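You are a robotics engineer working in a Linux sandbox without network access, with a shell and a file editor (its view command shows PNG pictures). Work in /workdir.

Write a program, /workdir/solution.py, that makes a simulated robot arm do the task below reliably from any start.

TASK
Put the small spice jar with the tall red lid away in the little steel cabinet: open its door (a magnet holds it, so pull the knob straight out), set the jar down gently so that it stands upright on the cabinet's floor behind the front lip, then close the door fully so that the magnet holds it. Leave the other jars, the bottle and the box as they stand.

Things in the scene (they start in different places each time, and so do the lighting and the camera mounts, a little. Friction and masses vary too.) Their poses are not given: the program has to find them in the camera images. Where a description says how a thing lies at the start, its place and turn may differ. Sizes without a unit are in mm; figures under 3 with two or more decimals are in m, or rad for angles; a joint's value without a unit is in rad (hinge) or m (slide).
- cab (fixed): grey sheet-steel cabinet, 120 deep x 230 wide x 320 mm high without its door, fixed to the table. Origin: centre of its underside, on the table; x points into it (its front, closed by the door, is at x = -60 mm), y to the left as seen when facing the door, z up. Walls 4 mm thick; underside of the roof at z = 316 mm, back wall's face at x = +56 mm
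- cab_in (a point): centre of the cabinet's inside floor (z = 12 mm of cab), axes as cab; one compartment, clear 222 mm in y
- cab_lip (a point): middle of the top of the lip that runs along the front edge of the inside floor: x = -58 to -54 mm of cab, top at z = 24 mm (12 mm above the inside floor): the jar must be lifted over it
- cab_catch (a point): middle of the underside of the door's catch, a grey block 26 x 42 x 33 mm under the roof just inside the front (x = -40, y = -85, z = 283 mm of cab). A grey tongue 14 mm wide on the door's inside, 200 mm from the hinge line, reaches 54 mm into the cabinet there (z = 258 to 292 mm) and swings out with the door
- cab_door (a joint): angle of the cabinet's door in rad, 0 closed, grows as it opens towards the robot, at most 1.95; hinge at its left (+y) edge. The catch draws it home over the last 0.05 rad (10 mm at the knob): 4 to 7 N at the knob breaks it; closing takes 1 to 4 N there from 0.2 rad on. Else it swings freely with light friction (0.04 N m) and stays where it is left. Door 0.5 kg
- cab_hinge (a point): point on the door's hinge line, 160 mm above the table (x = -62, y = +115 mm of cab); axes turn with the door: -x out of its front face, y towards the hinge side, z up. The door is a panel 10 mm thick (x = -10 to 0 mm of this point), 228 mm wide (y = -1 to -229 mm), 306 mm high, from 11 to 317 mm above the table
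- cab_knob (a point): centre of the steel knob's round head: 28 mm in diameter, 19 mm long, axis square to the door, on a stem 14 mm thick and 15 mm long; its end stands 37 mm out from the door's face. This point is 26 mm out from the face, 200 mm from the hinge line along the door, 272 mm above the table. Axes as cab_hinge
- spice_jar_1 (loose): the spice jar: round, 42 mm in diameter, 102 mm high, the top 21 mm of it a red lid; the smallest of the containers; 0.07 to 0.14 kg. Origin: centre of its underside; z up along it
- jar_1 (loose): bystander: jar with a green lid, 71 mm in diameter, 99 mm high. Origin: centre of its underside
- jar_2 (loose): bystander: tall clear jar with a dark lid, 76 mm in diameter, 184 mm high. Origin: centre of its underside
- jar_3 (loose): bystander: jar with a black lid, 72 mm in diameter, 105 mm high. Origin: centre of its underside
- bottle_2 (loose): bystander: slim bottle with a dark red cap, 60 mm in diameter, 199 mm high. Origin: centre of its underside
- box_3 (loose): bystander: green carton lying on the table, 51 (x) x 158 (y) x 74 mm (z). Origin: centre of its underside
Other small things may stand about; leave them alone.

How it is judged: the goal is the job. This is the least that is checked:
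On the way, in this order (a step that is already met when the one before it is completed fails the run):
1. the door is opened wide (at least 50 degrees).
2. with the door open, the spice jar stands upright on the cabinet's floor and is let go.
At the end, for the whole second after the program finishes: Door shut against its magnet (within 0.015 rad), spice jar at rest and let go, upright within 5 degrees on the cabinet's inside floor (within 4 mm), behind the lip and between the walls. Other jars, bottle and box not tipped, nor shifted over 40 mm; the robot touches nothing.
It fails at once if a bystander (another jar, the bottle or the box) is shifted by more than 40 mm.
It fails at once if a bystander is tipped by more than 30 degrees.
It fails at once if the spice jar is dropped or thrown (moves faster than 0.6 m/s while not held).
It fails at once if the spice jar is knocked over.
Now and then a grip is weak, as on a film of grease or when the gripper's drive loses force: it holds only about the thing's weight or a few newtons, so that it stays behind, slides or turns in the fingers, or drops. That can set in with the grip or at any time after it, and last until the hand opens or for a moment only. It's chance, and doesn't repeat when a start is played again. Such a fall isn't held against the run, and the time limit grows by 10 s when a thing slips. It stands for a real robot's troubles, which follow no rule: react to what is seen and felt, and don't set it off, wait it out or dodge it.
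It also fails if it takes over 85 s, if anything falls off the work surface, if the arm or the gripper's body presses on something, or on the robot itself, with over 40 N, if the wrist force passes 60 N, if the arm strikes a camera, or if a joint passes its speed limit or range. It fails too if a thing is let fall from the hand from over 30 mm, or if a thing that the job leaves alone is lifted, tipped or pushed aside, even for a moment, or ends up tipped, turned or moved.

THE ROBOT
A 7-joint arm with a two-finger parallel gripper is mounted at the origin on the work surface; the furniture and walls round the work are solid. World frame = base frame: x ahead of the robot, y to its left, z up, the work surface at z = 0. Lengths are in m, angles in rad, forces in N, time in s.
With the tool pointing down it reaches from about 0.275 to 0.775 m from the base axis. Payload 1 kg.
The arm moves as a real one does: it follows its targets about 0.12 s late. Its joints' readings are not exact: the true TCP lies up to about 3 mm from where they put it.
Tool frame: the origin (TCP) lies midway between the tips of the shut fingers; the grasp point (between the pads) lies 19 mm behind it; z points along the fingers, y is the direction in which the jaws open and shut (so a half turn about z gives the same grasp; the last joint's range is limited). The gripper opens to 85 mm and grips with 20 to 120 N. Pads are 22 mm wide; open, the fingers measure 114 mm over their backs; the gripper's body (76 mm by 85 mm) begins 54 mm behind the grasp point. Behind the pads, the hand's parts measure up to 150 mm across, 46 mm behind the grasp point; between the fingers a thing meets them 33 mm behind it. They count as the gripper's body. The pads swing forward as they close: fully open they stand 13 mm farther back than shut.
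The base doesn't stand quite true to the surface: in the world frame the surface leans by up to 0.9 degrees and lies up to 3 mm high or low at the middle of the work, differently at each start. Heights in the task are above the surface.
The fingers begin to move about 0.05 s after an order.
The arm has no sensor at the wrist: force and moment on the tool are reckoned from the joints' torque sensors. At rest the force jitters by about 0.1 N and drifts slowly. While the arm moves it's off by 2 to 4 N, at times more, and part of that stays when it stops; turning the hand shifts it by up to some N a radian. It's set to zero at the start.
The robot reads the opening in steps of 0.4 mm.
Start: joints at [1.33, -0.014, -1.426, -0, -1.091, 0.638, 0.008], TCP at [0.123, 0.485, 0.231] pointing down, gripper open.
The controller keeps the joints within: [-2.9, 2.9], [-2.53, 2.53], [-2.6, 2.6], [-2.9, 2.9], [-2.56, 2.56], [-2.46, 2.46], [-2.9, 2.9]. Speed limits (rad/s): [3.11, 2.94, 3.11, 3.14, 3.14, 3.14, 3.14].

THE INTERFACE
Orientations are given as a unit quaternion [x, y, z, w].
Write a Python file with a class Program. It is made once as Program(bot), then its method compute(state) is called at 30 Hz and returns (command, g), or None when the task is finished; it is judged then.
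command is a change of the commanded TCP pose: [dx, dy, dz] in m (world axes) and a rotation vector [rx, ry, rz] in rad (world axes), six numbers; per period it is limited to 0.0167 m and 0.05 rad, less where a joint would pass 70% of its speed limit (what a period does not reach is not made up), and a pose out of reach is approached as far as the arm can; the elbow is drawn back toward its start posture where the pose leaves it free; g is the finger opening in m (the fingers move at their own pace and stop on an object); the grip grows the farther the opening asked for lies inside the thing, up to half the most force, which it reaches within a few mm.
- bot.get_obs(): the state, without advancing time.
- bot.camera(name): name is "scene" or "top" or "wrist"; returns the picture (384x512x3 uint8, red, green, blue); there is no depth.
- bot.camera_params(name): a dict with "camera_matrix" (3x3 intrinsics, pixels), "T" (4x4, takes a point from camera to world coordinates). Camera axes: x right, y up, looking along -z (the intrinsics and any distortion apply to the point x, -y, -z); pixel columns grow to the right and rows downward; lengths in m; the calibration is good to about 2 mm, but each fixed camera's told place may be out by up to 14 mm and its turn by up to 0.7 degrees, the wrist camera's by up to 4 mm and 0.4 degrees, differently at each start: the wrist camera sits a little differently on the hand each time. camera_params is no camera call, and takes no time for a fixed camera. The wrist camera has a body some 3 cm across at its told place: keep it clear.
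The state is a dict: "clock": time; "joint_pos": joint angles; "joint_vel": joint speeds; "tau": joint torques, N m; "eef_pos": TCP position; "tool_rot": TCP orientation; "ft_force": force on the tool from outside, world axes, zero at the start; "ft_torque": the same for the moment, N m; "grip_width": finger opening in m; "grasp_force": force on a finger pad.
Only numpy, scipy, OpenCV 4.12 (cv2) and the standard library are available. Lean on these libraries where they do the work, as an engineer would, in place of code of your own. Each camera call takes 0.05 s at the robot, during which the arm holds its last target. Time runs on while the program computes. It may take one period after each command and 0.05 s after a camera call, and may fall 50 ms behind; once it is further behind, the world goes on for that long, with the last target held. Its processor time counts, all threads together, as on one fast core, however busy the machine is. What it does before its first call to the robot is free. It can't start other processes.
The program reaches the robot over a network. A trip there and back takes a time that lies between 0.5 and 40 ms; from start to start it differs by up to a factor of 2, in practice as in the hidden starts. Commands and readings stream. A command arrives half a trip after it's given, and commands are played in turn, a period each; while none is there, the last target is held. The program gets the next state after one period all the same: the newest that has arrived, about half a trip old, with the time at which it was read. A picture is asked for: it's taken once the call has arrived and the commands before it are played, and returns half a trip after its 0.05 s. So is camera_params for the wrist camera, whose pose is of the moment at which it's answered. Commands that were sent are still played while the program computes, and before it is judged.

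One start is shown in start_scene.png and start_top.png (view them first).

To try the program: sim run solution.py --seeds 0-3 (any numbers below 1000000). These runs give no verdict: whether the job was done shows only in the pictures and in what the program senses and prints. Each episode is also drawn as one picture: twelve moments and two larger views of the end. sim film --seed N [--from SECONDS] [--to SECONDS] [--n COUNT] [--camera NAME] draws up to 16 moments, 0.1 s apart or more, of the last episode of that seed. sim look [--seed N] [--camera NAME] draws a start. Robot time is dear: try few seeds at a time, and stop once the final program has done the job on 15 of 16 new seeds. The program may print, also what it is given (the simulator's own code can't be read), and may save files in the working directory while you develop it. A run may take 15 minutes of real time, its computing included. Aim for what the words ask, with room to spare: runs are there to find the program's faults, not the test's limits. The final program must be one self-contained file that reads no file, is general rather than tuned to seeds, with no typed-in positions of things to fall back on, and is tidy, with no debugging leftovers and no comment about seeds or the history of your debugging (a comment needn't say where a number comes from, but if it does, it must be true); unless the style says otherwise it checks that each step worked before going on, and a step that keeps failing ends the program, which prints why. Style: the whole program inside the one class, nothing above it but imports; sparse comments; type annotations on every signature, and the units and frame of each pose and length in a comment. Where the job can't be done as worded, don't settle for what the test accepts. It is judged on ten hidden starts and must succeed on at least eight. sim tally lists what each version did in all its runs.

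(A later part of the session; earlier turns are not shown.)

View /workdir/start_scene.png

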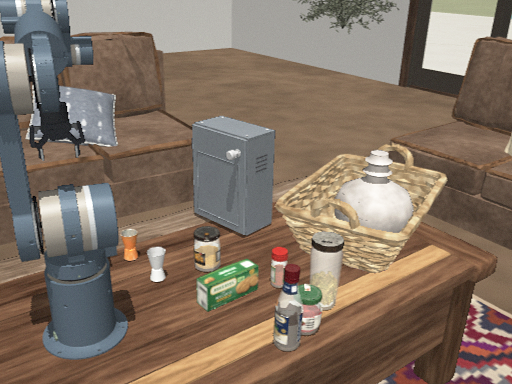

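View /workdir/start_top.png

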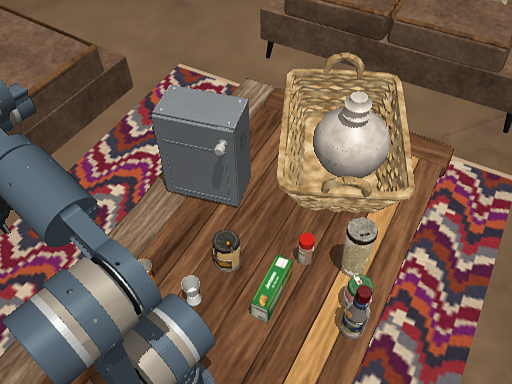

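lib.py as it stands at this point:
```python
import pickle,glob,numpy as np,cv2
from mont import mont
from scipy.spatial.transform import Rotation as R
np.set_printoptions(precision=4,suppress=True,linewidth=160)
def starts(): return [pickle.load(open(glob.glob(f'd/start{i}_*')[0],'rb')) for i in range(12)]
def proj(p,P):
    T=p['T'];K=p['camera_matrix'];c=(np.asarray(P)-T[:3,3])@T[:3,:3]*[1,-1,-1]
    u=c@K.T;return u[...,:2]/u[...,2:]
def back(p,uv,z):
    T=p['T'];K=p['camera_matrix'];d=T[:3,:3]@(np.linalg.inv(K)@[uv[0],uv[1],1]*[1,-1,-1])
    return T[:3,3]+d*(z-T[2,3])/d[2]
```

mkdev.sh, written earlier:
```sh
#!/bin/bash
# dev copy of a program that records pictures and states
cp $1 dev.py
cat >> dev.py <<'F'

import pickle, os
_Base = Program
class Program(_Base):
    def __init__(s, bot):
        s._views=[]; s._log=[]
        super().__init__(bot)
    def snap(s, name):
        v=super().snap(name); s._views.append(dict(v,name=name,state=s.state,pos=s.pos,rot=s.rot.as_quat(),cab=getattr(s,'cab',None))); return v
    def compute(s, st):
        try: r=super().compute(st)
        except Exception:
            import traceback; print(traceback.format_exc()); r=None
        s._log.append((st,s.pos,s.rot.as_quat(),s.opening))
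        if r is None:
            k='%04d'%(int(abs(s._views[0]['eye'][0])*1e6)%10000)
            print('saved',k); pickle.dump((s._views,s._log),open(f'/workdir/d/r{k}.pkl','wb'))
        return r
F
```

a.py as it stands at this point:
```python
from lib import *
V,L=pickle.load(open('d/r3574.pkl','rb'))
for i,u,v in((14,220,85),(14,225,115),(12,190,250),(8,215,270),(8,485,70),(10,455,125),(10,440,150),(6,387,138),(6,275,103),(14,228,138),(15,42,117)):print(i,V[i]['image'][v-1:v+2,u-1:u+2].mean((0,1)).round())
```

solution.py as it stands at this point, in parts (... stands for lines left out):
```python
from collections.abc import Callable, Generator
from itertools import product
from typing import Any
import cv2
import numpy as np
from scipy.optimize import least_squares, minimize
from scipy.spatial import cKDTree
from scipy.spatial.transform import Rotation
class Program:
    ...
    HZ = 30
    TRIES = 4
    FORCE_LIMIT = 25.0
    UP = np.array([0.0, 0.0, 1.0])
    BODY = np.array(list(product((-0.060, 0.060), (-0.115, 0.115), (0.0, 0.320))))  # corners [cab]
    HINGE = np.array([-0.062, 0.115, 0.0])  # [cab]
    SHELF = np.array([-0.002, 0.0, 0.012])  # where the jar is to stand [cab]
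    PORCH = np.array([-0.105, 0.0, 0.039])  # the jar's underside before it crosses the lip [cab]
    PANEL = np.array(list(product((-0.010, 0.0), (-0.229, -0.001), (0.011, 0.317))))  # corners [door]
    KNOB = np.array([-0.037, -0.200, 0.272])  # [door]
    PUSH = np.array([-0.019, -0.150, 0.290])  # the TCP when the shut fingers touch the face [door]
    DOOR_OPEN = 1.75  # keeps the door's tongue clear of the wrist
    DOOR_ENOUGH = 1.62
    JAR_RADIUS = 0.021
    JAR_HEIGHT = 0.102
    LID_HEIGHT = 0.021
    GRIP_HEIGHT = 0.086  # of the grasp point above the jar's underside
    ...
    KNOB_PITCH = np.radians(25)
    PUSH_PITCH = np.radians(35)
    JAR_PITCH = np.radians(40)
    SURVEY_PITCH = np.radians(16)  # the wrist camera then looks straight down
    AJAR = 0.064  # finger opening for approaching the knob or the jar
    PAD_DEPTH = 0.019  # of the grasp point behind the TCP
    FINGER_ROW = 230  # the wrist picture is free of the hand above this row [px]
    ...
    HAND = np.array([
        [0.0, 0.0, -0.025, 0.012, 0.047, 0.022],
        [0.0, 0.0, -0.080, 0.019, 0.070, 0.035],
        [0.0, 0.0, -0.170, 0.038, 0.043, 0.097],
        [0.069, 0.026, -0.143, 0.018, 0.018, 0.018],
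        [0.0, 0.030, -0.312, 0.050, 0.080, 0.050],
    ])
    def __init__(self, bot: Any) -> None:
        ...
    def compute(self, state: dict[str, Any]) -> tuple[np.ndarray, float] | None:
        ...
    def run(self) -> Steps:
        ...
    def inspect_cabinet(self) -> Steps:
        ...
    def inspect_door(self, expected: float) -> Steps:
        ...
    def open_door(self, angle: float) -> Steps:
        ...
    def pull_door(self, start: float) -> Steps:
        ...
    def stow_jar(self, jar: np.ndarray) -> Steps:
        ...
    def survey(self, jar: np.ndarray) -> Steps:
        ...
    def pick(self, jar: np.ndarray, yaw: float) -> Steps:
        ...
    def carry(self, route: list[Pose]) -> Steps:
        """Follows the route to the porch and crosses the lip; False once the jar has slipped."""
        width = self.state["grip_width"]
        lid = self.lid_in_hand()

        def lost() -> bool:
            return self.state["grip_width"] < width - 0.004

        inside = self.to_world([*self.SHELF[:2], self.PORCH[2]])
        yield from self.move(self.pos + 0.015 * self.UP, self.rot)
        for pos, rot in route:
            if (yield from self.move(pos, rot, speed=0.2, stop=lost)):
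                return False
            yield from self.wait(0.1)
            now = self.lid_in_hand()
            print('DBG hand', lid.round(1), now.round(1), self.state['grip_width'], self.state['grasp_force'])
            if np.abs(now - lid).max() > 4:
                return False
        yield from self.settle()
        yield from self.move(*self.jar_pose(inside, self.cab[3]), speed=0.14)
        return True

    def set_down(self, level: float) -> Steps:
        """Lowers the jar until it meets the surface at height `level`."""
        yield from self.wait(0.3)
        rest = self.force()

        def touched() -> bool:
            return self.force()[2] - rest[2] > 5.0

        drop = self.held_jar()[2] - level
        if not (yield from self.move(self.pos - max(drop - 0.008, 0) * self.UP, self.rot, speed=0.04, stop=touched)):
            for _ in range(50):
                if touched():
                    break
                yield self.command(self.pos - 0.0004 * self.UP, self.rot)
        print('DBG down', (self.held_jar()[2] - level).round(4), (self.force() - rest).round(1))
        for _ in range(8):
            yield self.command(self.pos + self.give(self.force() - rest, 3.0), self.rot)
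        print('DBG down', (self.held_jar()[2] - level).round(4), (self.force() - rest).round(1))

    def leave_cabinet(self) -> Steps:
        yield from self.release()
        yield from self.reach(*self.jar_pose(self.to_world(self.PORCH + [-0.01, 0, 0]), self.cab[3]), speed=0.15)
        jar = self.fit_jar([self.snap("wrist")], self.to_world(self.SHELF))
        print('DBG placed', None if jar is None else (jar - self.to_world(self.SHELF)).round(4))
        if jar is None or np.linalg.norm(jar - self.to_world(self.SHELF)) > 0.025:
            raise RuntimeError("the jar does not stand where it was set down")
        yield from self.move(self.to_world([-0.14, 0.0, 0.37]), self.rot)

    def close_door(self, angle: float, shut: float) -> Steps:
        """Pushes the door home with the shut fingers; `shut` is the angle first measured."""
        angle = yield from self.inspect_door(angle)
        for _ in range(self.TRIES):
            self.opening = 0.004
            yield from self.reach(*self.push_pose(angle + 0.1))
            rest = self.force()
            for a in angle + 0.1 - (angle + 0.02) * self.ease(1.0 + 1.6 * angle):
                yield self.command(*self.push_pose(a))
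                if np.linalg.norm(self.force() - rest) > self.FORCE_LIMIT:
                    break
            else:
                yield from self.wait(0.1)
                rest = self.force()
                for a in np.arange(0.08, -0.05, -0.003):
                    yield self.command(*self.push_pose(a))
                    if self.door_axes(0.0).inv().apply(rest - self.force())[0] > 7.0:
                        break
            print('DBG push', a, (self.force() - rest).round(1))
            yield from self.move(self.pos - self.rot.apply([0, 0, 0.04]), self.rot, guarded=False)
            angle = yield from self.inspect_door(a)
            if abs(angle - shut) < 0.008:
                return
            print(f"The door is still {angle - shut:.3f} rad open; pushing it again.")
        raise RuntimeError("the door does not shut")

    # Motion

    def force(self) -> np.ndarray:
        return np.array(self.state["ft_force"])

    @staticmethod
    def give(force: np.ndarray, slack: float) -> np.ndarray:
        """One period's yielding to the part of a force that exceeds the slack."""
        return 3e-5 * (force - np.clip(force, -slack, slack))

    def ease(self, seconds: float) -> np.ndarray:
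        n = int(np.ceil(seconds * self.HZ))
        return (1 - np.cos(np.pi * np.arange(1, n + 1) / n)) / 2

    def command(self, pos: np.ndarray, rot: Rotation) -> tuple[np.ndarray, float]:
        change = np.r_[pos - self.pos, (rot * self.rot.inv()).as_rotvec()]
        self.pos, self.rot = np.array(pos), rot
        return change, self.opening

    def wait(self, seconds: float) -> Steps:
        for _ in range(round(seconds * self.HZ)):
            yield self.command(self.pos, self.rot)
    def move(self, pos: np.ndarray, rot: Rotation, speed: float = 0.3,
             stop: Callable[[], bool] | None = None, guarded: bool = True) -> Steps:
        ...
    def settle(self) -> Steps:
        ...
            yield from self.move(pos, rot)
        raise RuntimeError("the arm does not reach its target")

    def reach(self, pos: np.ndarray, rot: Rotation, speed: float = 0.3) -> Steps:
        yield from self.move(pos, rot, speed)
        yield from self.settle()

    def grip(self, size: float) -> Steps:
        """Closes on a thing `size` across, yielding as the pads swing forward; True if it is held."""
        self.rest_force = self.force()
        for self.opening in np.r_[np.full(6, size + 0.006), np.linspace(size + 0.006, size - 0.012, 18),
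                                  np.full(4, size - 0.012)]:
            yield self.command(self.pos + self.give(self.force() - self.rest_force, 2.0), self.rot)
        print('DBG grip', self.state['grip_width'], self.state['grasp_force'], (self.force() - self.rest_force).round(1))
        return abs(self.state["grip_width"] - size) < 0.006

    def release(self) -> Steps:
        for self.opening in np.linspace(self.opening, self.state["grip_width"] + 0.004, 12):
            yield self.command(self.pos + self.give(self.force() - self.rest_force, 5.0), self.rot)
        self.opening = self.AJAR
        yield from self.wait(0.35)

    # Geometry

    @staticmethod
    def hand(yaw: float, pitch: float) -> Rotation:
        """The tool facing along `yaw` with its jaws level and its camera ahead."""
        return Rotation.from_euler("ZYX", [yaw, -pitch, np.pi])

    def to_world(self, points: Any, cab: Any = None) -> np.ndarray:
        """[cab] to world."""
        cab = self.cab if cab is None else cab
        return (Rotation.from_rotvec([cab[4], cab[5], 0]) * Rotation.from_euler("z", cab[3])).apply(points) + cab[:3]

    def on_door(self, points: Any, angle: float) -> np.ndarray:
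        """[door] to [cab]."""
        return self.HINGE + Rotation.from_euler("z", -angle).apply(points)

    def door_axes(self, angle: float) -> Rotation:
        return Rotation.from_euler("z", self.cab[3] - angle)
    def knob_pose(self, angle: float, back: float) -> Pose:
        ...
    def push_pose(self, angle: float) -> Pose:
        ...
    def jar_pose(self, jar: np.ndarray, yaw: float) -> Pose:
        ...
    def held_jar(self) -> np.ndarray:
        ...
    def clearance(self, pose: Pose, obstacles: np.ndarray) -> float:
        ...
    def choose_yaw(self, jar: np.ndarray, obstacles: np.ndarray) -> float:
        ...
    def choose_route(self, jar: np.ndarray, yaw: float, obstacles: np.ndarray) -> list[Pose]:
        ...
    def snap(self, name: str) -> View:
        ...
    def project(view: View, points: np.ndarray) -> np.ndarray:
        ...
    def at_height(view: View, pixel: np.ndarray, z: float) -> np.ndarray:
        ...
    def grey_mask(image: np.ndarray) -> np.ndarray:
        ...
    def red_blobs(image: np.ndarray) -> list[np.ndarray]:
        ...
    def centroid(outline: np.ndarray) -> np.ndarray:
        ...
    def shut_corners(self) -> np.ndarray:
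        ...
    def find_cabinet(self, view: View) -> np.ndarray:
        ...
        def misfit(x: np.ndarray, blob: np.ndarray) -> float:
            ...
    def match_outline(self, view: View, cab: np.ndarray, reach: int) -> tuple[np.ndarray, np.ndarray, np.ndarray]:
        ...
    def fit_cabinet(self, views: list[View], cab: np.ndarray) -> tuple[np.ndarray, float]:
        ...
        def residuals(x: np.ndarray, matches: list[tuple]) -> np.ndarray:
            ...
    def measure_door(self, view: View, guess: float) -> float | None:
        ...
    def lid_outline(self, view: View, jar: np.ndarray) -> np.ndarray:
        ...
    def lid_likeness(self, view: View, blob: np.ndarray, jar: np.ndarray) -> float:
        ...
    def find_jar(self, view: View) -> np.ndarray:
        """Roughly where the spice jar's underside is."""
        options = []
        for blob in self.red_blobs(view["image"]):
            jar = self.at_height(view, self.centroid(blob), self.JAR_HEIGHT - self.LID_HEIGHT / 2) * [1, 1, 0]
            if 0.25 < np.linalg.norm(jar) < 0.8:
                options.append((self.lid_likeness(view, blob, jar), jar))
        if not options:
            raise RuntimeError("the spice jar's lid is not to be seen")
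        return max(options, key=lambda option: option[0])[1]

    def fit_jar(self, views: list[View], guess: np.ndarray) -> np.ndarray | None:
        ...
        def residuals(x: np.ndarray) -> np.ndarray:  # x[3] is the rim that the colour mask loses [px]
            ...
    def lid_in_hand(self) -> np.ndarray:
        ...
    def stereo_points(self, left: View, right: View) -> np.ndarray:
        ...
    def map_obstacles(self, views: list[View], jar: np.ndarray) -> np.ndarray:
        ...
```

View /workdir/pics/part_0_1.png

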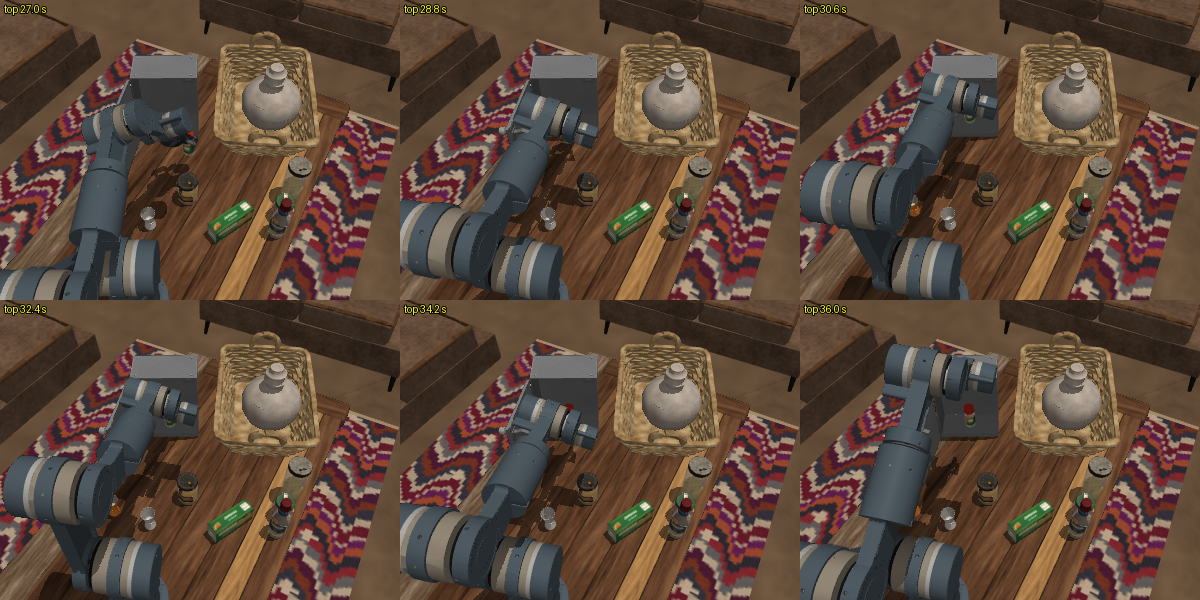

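```bash
cd /workdir; python3 - <<'E'
s=open('solution.py').read()
def rep(a,b):
    global s
    assert a in s,a
    s=s.replace(a,b)
def between(a,b,new):
    global s
    i=s.index(a);j=s.index(b,i);s=s[:i]+new+s[j:]
between("    def set_down","    def leave_cabinet",'''    def set_down(self, level: float) -> Steps:
        """Lowers the jar until it meets the surface at height `level`."""
        yield from self.wait(0.25)
        rest = self.force()

        def touched() -> bool:
            return self.force()[2] - rest[2] > 3.5

        drop = self.held_jar()[2] - level
        yield from self.move(self.pos - max(drop - 0.007, 0) * self.UP, self.rot, speed=0.06, stop=touched)
        while not touched() and self.held_jar()[2] > level - 0.012:
            yield self.command(self.pos - 0.0003 * self.UP, self.rot)
        print('DBG down', (self.held_jar()[2] - level).round(4), (self.force() - rest).round(1))
        yield self.command(np.r_[self.pos[:2], self.state["eef_pos"][2]], self.rot)
        yield from self.wait(0.1)

''')
between("    def grip(","    # Geometry",'''    def grip(self, size: float) -> Steps:
        """Closes on a thing `size` across, yielding as the pads swing forward; True if it is held."""
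        self.rest_force = self.force()
        for self.opening in np.r_[np.full(5, size + 0.004), np.linspace(size + 0.004, size - 0.007, 24),
                                  np.full(5, size - 0.012)]:
            yield self.command(self.pos + self.give(self.force() - self.rest_force, 3.0), self.rot)
        print('DBG grip', self.state['grip_width'], self.state['grasp_force'], (self.force() - self.rest_force).round(1))
        return abs(self.state["grip_width"] - size) < 0.006

    def release(self) -> Steps:
        width = self.state["grip_width"]
        for self.opening in np.linspace(width - 0.004, width + 0.005, 9):
            yield self.command(self.pos, self.rot)
        self.opening = self.AJAR
        yield from self.wait(0.35)

''')
rep("return 3e-5 *","return 2e-5 *")
rep("""            print('DBG push', a, (self.force() - rest).round(1))
""","""            print('DBG push', a, (self.force() - rest).round(1))
            yield self.command(*self.push_pose(a + 0.025))
""")
rep("> 7.0:","> 6.0:")
between("    @staticmethod\n    def red_blobs","    @staticmethod\n    def centroid",'''    @staticmethod
    def red_blobs(image: np.ndarray, purity: float = 2.2) -> list[np.ndarray]:
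        """Convex outlines [px] of patches of the lid's hue whose red is `purity` times their green."""
        red, green, blue = cv2.split(np.float32(cv2.GaussianBlur(image, (3, 3), 0)) + 1)
        mask = np.uint8((red > purity * green) & (np.abs(green - blue - 0.1 * (red - green)) < 0.16 * (red - green))
                        & (red > 50))
        mask = cv2.morphologyEx(mask, cv2.MORPH_OPEN, np.ones((3, 3)))
        outlines, _ = cv2.findContours(mask, cv2.RETR_EXTERNAL, cv2.CHAIN_APPROX_SIMPLE)
        return [np.float32(cv2.convexHull(o)[:, 0]) for o in outlines if cv2.contourArea(o) > 40]

''')
rep("""        for blob in self.red_blobs(view["image"]):
            jar =""","""        for blob in self.red_blobs(view["image"], 3.2) or self.red_blobs(view["image"]):
            jar =""")
rep("""        yield from self.move(self.pos + 0.015 * self.UP, self.rot)
        for pos, rot in route:""","""        for pos, rot in [(self.pos + 0.015 * self.UP, self.rot)] + route:""")
rep(".max() > 4:",".max() > 3:")
open('solution.py','w').write(s)
E
cat > a.py <<'E'
from lib import *
import solution
V,L=pickle.load(open('d/r3574.pkl','rb'));o=[]
for im in [V[i]['image'] for i in (5,7,8,9,12,14)]+[d['top'] for d in starts()[-6:]]:
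    w=im[...,::-1].copy()
    for b in solution.Program.red_blobs(im):cv2.polylines(w,[np.int32(b)],True,(0,255,0),1)
    for b in solution.Program.red_blobs(im,3.2):cv2.polylines(w,[np.int32(b)],True,(255,255,0),1)
    o.append(w)
mont(o,'m.png',4,1)
print([[cv2.contourArea(b) for b in solution.Program.red_blobs(d['top'],3.2)] for d in starts()])
E
python3 a.py;  ./mkdev.sh solution.py; sim run dev.py --seeds 2,6,7,10,11,3 | grep -v lidfit
```

View /workdir/m.png

```text
[[160.5], [167.0], [180.5], [161.5], [172.0], [160.5], [125.0], [169.0], [170.5], [165.0], [132.5], [158.5]]
seed 2: ran (59.53 s, 0.22 s of it while the program computed)
  peaks (forces smoothed over 0.04 s; joint_speed as a share of its limit): {'wrist_N': 19.56, 'joint_speed': 0.45}
  printed:
    DBG cab [0.6106 0.2945 0.     0.2289 0.     0.    ] [ 0.5872  0.2843  0.0008  0.2295  0.009  -0.0086] 0.9444444444444444
    DBG door 0.0 0.0 1.044
    DBG grip 0.026136 59.31739244610071 [ 5.1  2.1 -4.1]
    DBG door 1.75 1.762 0.337
    DBG yaw 7 0.0175 [-16, -15, -12, -7, -5, -3, -3, 1, 5, 9, 14, 18, 13, 7, 5, 4, 3, 1, -5, -11, -17]
    DBG route 0.0 0.0
    DBG jar [ 5.218e-01 -9.000e-03 -1.000e-04] [ 0.52227718 -0.01020264 -0.00340026]
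    DBG grip 0.040392 59.689427052926476 [-1.7  1.3  5.9]
    DBG hand [199.3 261.2 101.3] [199.4 261.1 101.2] 0.040392 60.3204707801342
    DBG hand [199.3 261.2 101.3] [199.4 261.1 101.3] 0.040392 60.329537146681105
    DBG hand [199.3 261.2 101.3] [200.7 264.7  96.9] 0.039996 62.42566877160698
    The jar is not firmly in the hand; putting it down to grip it again.
    DBG down 0.0022 [1.  0.1 6.7]
    DBG yaw 12 0.0298 [-45, -43, -43, -45, -43, -32, -8, 20, 30, 31, 32, 32, 31, 28, 23, 16, 7, 4, 12, -1, -17]
    DBG route 0.06 0.0
    DBG jar [0.4862 0.2566 0.    ] [4.84849557e-01 2.57004873e-01 4.38660544e-04]
    DBG grip 0.040392 59.69340782588915 [-1.1  1.1  4.1]
    DBG hand [200.2 261.5  99. ] [200.2 261.5  99. ] 0.039996 60.36302107906522
    DBG hand [200.2 261.5  99. ] [200.1 261.5  99. ] 0.039996 60.38587146977079
    DBG hand [200.2 261.5  99. ] [200.1 261.5  99. ] 0.039996 60.38790222220996
    DBG hand [200.2 261.5  99. ] [200.  261.5  99.1] 0.039996 60.38449942054285
    DBG down -0.0011 [-1.3 -1.3  6.2]
    DBG placed [-0.0011 -0.0001 -0.0005]
    DBG door 1.75 1.762 0.354
    DBG push -0.040000000000000105 [-6.2  0.1 10.8]
    DBG resync [0.0007 0.0004 0.003 ] [ 0.42 -0.45 -1.61 -0.08 -1.13  0.41  0.18]
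    DBG door 0.0 0.002 1.071
    Done: the jar stands in the cabinet and the door is shut.
    saved 8787
seed 6: ran (47.87 s, 0.17 s of it while the program computed)
  peaks (forces smoothed over 0.04 s; joint_speed as a share of its limit): {'wrist_N': 22.16, 'joint_speed': 0.48}
  printed:
    DBG cab [0.6488 0.2853 0.     0.3319 0.     0.    ] [0.6504 0.282  0.004  0.3237 0.0063 0.0031] 0.956
    DBG door 0.0 -0.002 1.281
    DBG grip 0.026136 60.03841589670628 [  7.7   4.5 -10.3]
    DBG door 1.75 1.766 1.03
    DBG yaw 13 0.0216 [-26, -19, -18, -18, -14, -11, -7, -4, 1, 6, 10, 15, 17, 22, 20, 13, 9, 7, 4, 0, -2]
    DBG route 0.0 0.06
    DBG jar [ 5.418e-01 -1.022e-01  2.000e-04] [ 0.54048955 -0.1039963  -0.00112698]
    DBG grip 0.040392 59.554926473647356 [-1.7  0.8  5.1]
    DBG hand [198.9 261.3 104.7] [198.9 261.3 104.5] 0.040392 60.28995808213949
    DBG hand [198.9 261.3 104.7] [198.9 261.4 104.7] 0.040392 60.29405739158392
    DBG hand [198.9 261.3 104.7] [198.8 261.3 104.8] 0.040392 60.32651100307703
    DBG hand [198.9 261.3 104.7] [198.7 262.1 104.2] 0.040392 60.34773252904415
    DBG down -0.0065 [-1.2  0.9  3.8]
    DBG placed [-0.0016 -0.0016 -0.0004]
    DBG door 1.75 1.764 1.098
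    DBG push -0.0340000000000001 [-7.3  0.2  4.1]
    DBG resync [0.0005 0.0005 0.0032] [ 0.27 -0.25 -1.46  0.02 -1.02  0.47 -0.05]
    DBG door 0.0 0.0 1.331
    Done: the jar stands in the cabinet and the door is shut.
    saved 0334
seed 7: ran (49.67 s, 0.32 s of it while the program computed)
  peaks (forces smoothed over 0.04 s; joint_speed as a share of its limit): {'wrist_N': 21.69, 'joint_speed': 0.44}
  printed:
    DBG cab [0.6842 0.2569 0.     0.2089 0.     0.    ] [ 0.678   0.2469  0.0052  0.2095  0.009  -0.0136] 0.968503937007874
    DBG door 0.0 0.004 1.221
    DBG grip 0.026136 59.48975332081318 [ 5.6  1.4 -9. ]
    DBG door 1.75 1.756 1.175
    DBG yaw 19 0.0102 [-19, -19, -19, -19, -14, -9, -6, -5, -5, -5, -1, 3, 8, 10, 8, 8, 5, -2, -4, -8, -14]
    DBG route 0.19 0.0
    DBG jar [ 0.5422 -0.0462 -0.    ] [ 0.54137662 -0.04774217 -0.00141756]
    DBG grip 0.040392 59.34050576412119 [-1.4 -2.   9.3]
    DBG hand [193.3 261.  102.1] [193.3 261.  102. ] 0.040392 60.36812280481172
    DBG hand [193.3 261.  102.1] [193.4 261.4 101.3] 0.040392 60.388503099593436
    DBG hand [193.3 261.  102.1] [193.5 260.6 102. ] 0.040392 60.426323377905646
    DBG hand [193.3 261.  102.1] [193.4 261.4 101.4] 0.040392 60.464585348572655
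    DBG down -0.0038 [-0.7 -0.8  5.8]
    DBG placed [-0.0012  0.0003 -0.0005]
    DBG door 1.75 1.756 1.14
    DBG push -0.028000000000000094 [-12.9  -1.5   6.4]
    DBG resync [0.0006 0.0005 0.0033] [ 0.26 -0.24 -1.45 -0.02 -1.01  0.47  0.04]
    DBG door 0.0 0.004 1.19
    Done: the jar stands in the cabinet and the door is shut.
    saved 7989
seed 10: ran (46.23 s, 0.13 s of it while the program computed)
  peaks (forces smoothed over 0.04 s; joint_speed as a share of its limit): {'wrist_N': 22.08, 'joint_speed': 0.46}
  printed:
    DBG cab [0.6661 0.2475 0.     0.2359 0.     0.    ] [ 0.6635  0.252  -0.0011  0.257   0.0092  0.0014] 0.9538461538461539
    DBG door 0.0 0.01 0.793
    DBG grip 0.026136 59.46090593934059 [ 7.8 -2.5 -6.8]
    DBG door 1.75 1.754 0.845
    DBG yaw -12 0.0144 [-5, -2, 1, 4, 6, 9, 12, 14, 14, 12, 8, 3, 1, -1, -4, -7, -11, -15, -18, -19, -18]
    DBG route 0.0 0.03
    DBG jar [ 5.362e-01  3.860e-02 -3.000e-04] [ 0.53647593  0.0372035  -0.00271873]
    DBG grip 0.040392 59.53980498663441 [-1.6 -2.3  5.8]
    DBG hand [191.9 259.4 101.3] [191.9 259.4 101.2] 0.040392 60.35759758097811
    DBG hand [191.9 259.4 101.3] [191.8 259.4 101.2] 0.040392 60.36113526630061
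    DBG hand [191.9 259.4 101.3] [191.9 259.7 101.1] 0.040392 60.35000959979243
    DBG hand [191.9 259.4 101.3] [191.8 260.4 100.5] 0.040392 60.36088279369778
    DBG down -0.0032 [-2.4 -1.6  4.2]
    DBG placed [-0.0007 -0.0004 -0.0005]
    DBG door 1.75 1.754 0.822
    DBG push -0.02500000000000009 [-14.3  -2.    9.6]
    DBG resync [0.0005 0.0005 0.0032] [ 0.24 -0.25 -1.47  0.01 -1.02  0.46 -0.02]
    DBG door 0.0 0.012 0.826
    Done: the jar stands in the cabinet and the door is shut.
    saved 1995
seed 11: ran (46.26 s, 0.08 s of it while the program computed)
  peaks (forces smoothed over 0.04 s; joint_speed as a share of its limit): {'wrist_N': 18.69, 'joint_speed': 0.71}
  printed:
    DBG resync [-0.0059  0.0046 -0.0005] [ 0.4  -1.12 -2.03 -0.11 -1.4   0.08  0.12]
    DBG cab [0.5579 0.2223 0.     0.2415 0.     0.    ] [ 0.586   0.2229 -0.006   0.2152 -0.0081 -0.0114] 0.963265306122449
    DBG resync [0.001  0.0012 0.0031] [ 0.26 -0.5  -1.64 -0.02 -1.19  0.36  0.04]
    DBG door 0.0 0.008 0.891
    DBG resync [-0.0011 -0.001  -0.003 ] [ 0.26 -0.4  -1.79 -0.02 -1.07  0.24  0.06]
    DBG grip 0.026136 59.43471000529826 [ 1.4  2.2 -9.7]
    DBG door 1.75 1.764 0.486
    DBG resync [0.0009 0.0004 0.003 ] [ 0.22 -0.68 -1.6  -0.07 -1.37  0.58  0.21]
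    DBG yaw -1 0.0096 [-1, 1, 0, 3, 9, 9, 4, 6, 9, 9, 10, 8, 3, 1, 1, 0, 0, 1, 1, 2, 1]
    DBG route 0.0 0.0
    DBG jar [ 0.5    -0.01   -0.0005] [ 0.50087968 -0.01043803 -0.00291832]
    DBG grip 0.039996 59.57345014088787 [0.1 2.9 5. ]
    DBG hand [200.9 257.9 100.2] [200.9 257.8 100.2] 0.039996 60.14118616702035
    DBG hand [200.9 257.9 100.2] [200.8 257.7 100.3] 0.039996 60.17042581108399
    DBG hand [200.9 257.9 100.2] [201.  258.7  99.4] 0.039996 60.20759473904036
    DBG down 0.0007 [0.  0.2 3.8]
    DBG placed [-0.0007  0.0007 -0.0005]
    DBG door 1.75 1.76 0.481
    DBG push -0.031000000000000097 [-6.8 -2.1  4.9]
    DBG door 0.0 0.012 0.89
    Done: the jar stands in the cabinet and the door is shut.
    saved 8552
seed 3: ran (46.33 s, 0.16 s of it while the program computed)
  peaks (forces smoothed over 0.04 s; joint_speed as a share of its limit): {'wrist_N': 23.92, 'joint_speed': 0.52}
  printed:
    DBG cab [0.6345 0.2313 0.     0.3867 0.     0.    ] [ 0.6389  0.241   0.0026  0.385   0.008  -0.0173] 0.9139344262295082
    DBG door 0.0 0.0 1.05
    DBG grip 0.026136 60.07918576709926 [  8.8   2.8 -13.8]
    DBG door 1.75 1.77 0.757
    DBG yaw 21 0.0402 [4, 10, 18, 25, 30, 32, 33, 37, 40, 40, 40, 40, 40, 40, 40, 37, 30, 23, 16, 13, 0]
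    DBG route 0.0 0.03
    DBG jar [ 5.058e-01 -1.029e-01 -4.000e-04] [ 0.50513335 -0.10549076 -0.00389146]
    DBG grip 0.040392 59.850315277290065 [ 0.3 -2.2  3.8]
    DBG hand [196.8 261.2 102.3] [196.8 261.1 102.3] 0.040392 60.37490543501917
    DBG hand [196.8 261.2 102.3] [196.8 260.9 102.2] 0.040392 60.38785938566434
    DBG hand [196.8 261.2 102.3] [196.9 261.  102.4] 0.040392 60.423424155742396
    DBG hand [196.8 261.2 102.3] [196.8 261.3 101.9] 0.040392 60.44528009137139
    DBG down -0.0044 [-0.8 -0.   4.1]
    DBG placed [-0.0017 -0.0005 -0.0005]
    DBG door 1.75 1.774 0.749
    DBG push -0.0340000000000001 [-6.3 -0.8  5.9]
    DBG resync [ 0.0007 -0.0007  0.003 ] [ 0.12 -0.29 -1.5   0.11 -1.06  0.45 -0.25]
    DBG door 0.0 0.0 1.045
    Done: the jar stands in the cabinet and the door is shut.
    saved 9658
seed 2 drawn, picture: /workdir/pics/film_21_2.png
seed 3 drawn, picture: /workdir/pics/film_21_3.png
seed 6 drawn, picture: /workdir/pics/film_21_6.png
seed 7 drawn, picture: /workdir/pics/film_21_7.png
seed 10 drawn, picture: /workdir/pics/film_21_10.png
seed 11 drawn, picture: /workdir/pics/film_21_11.png
6 run
```

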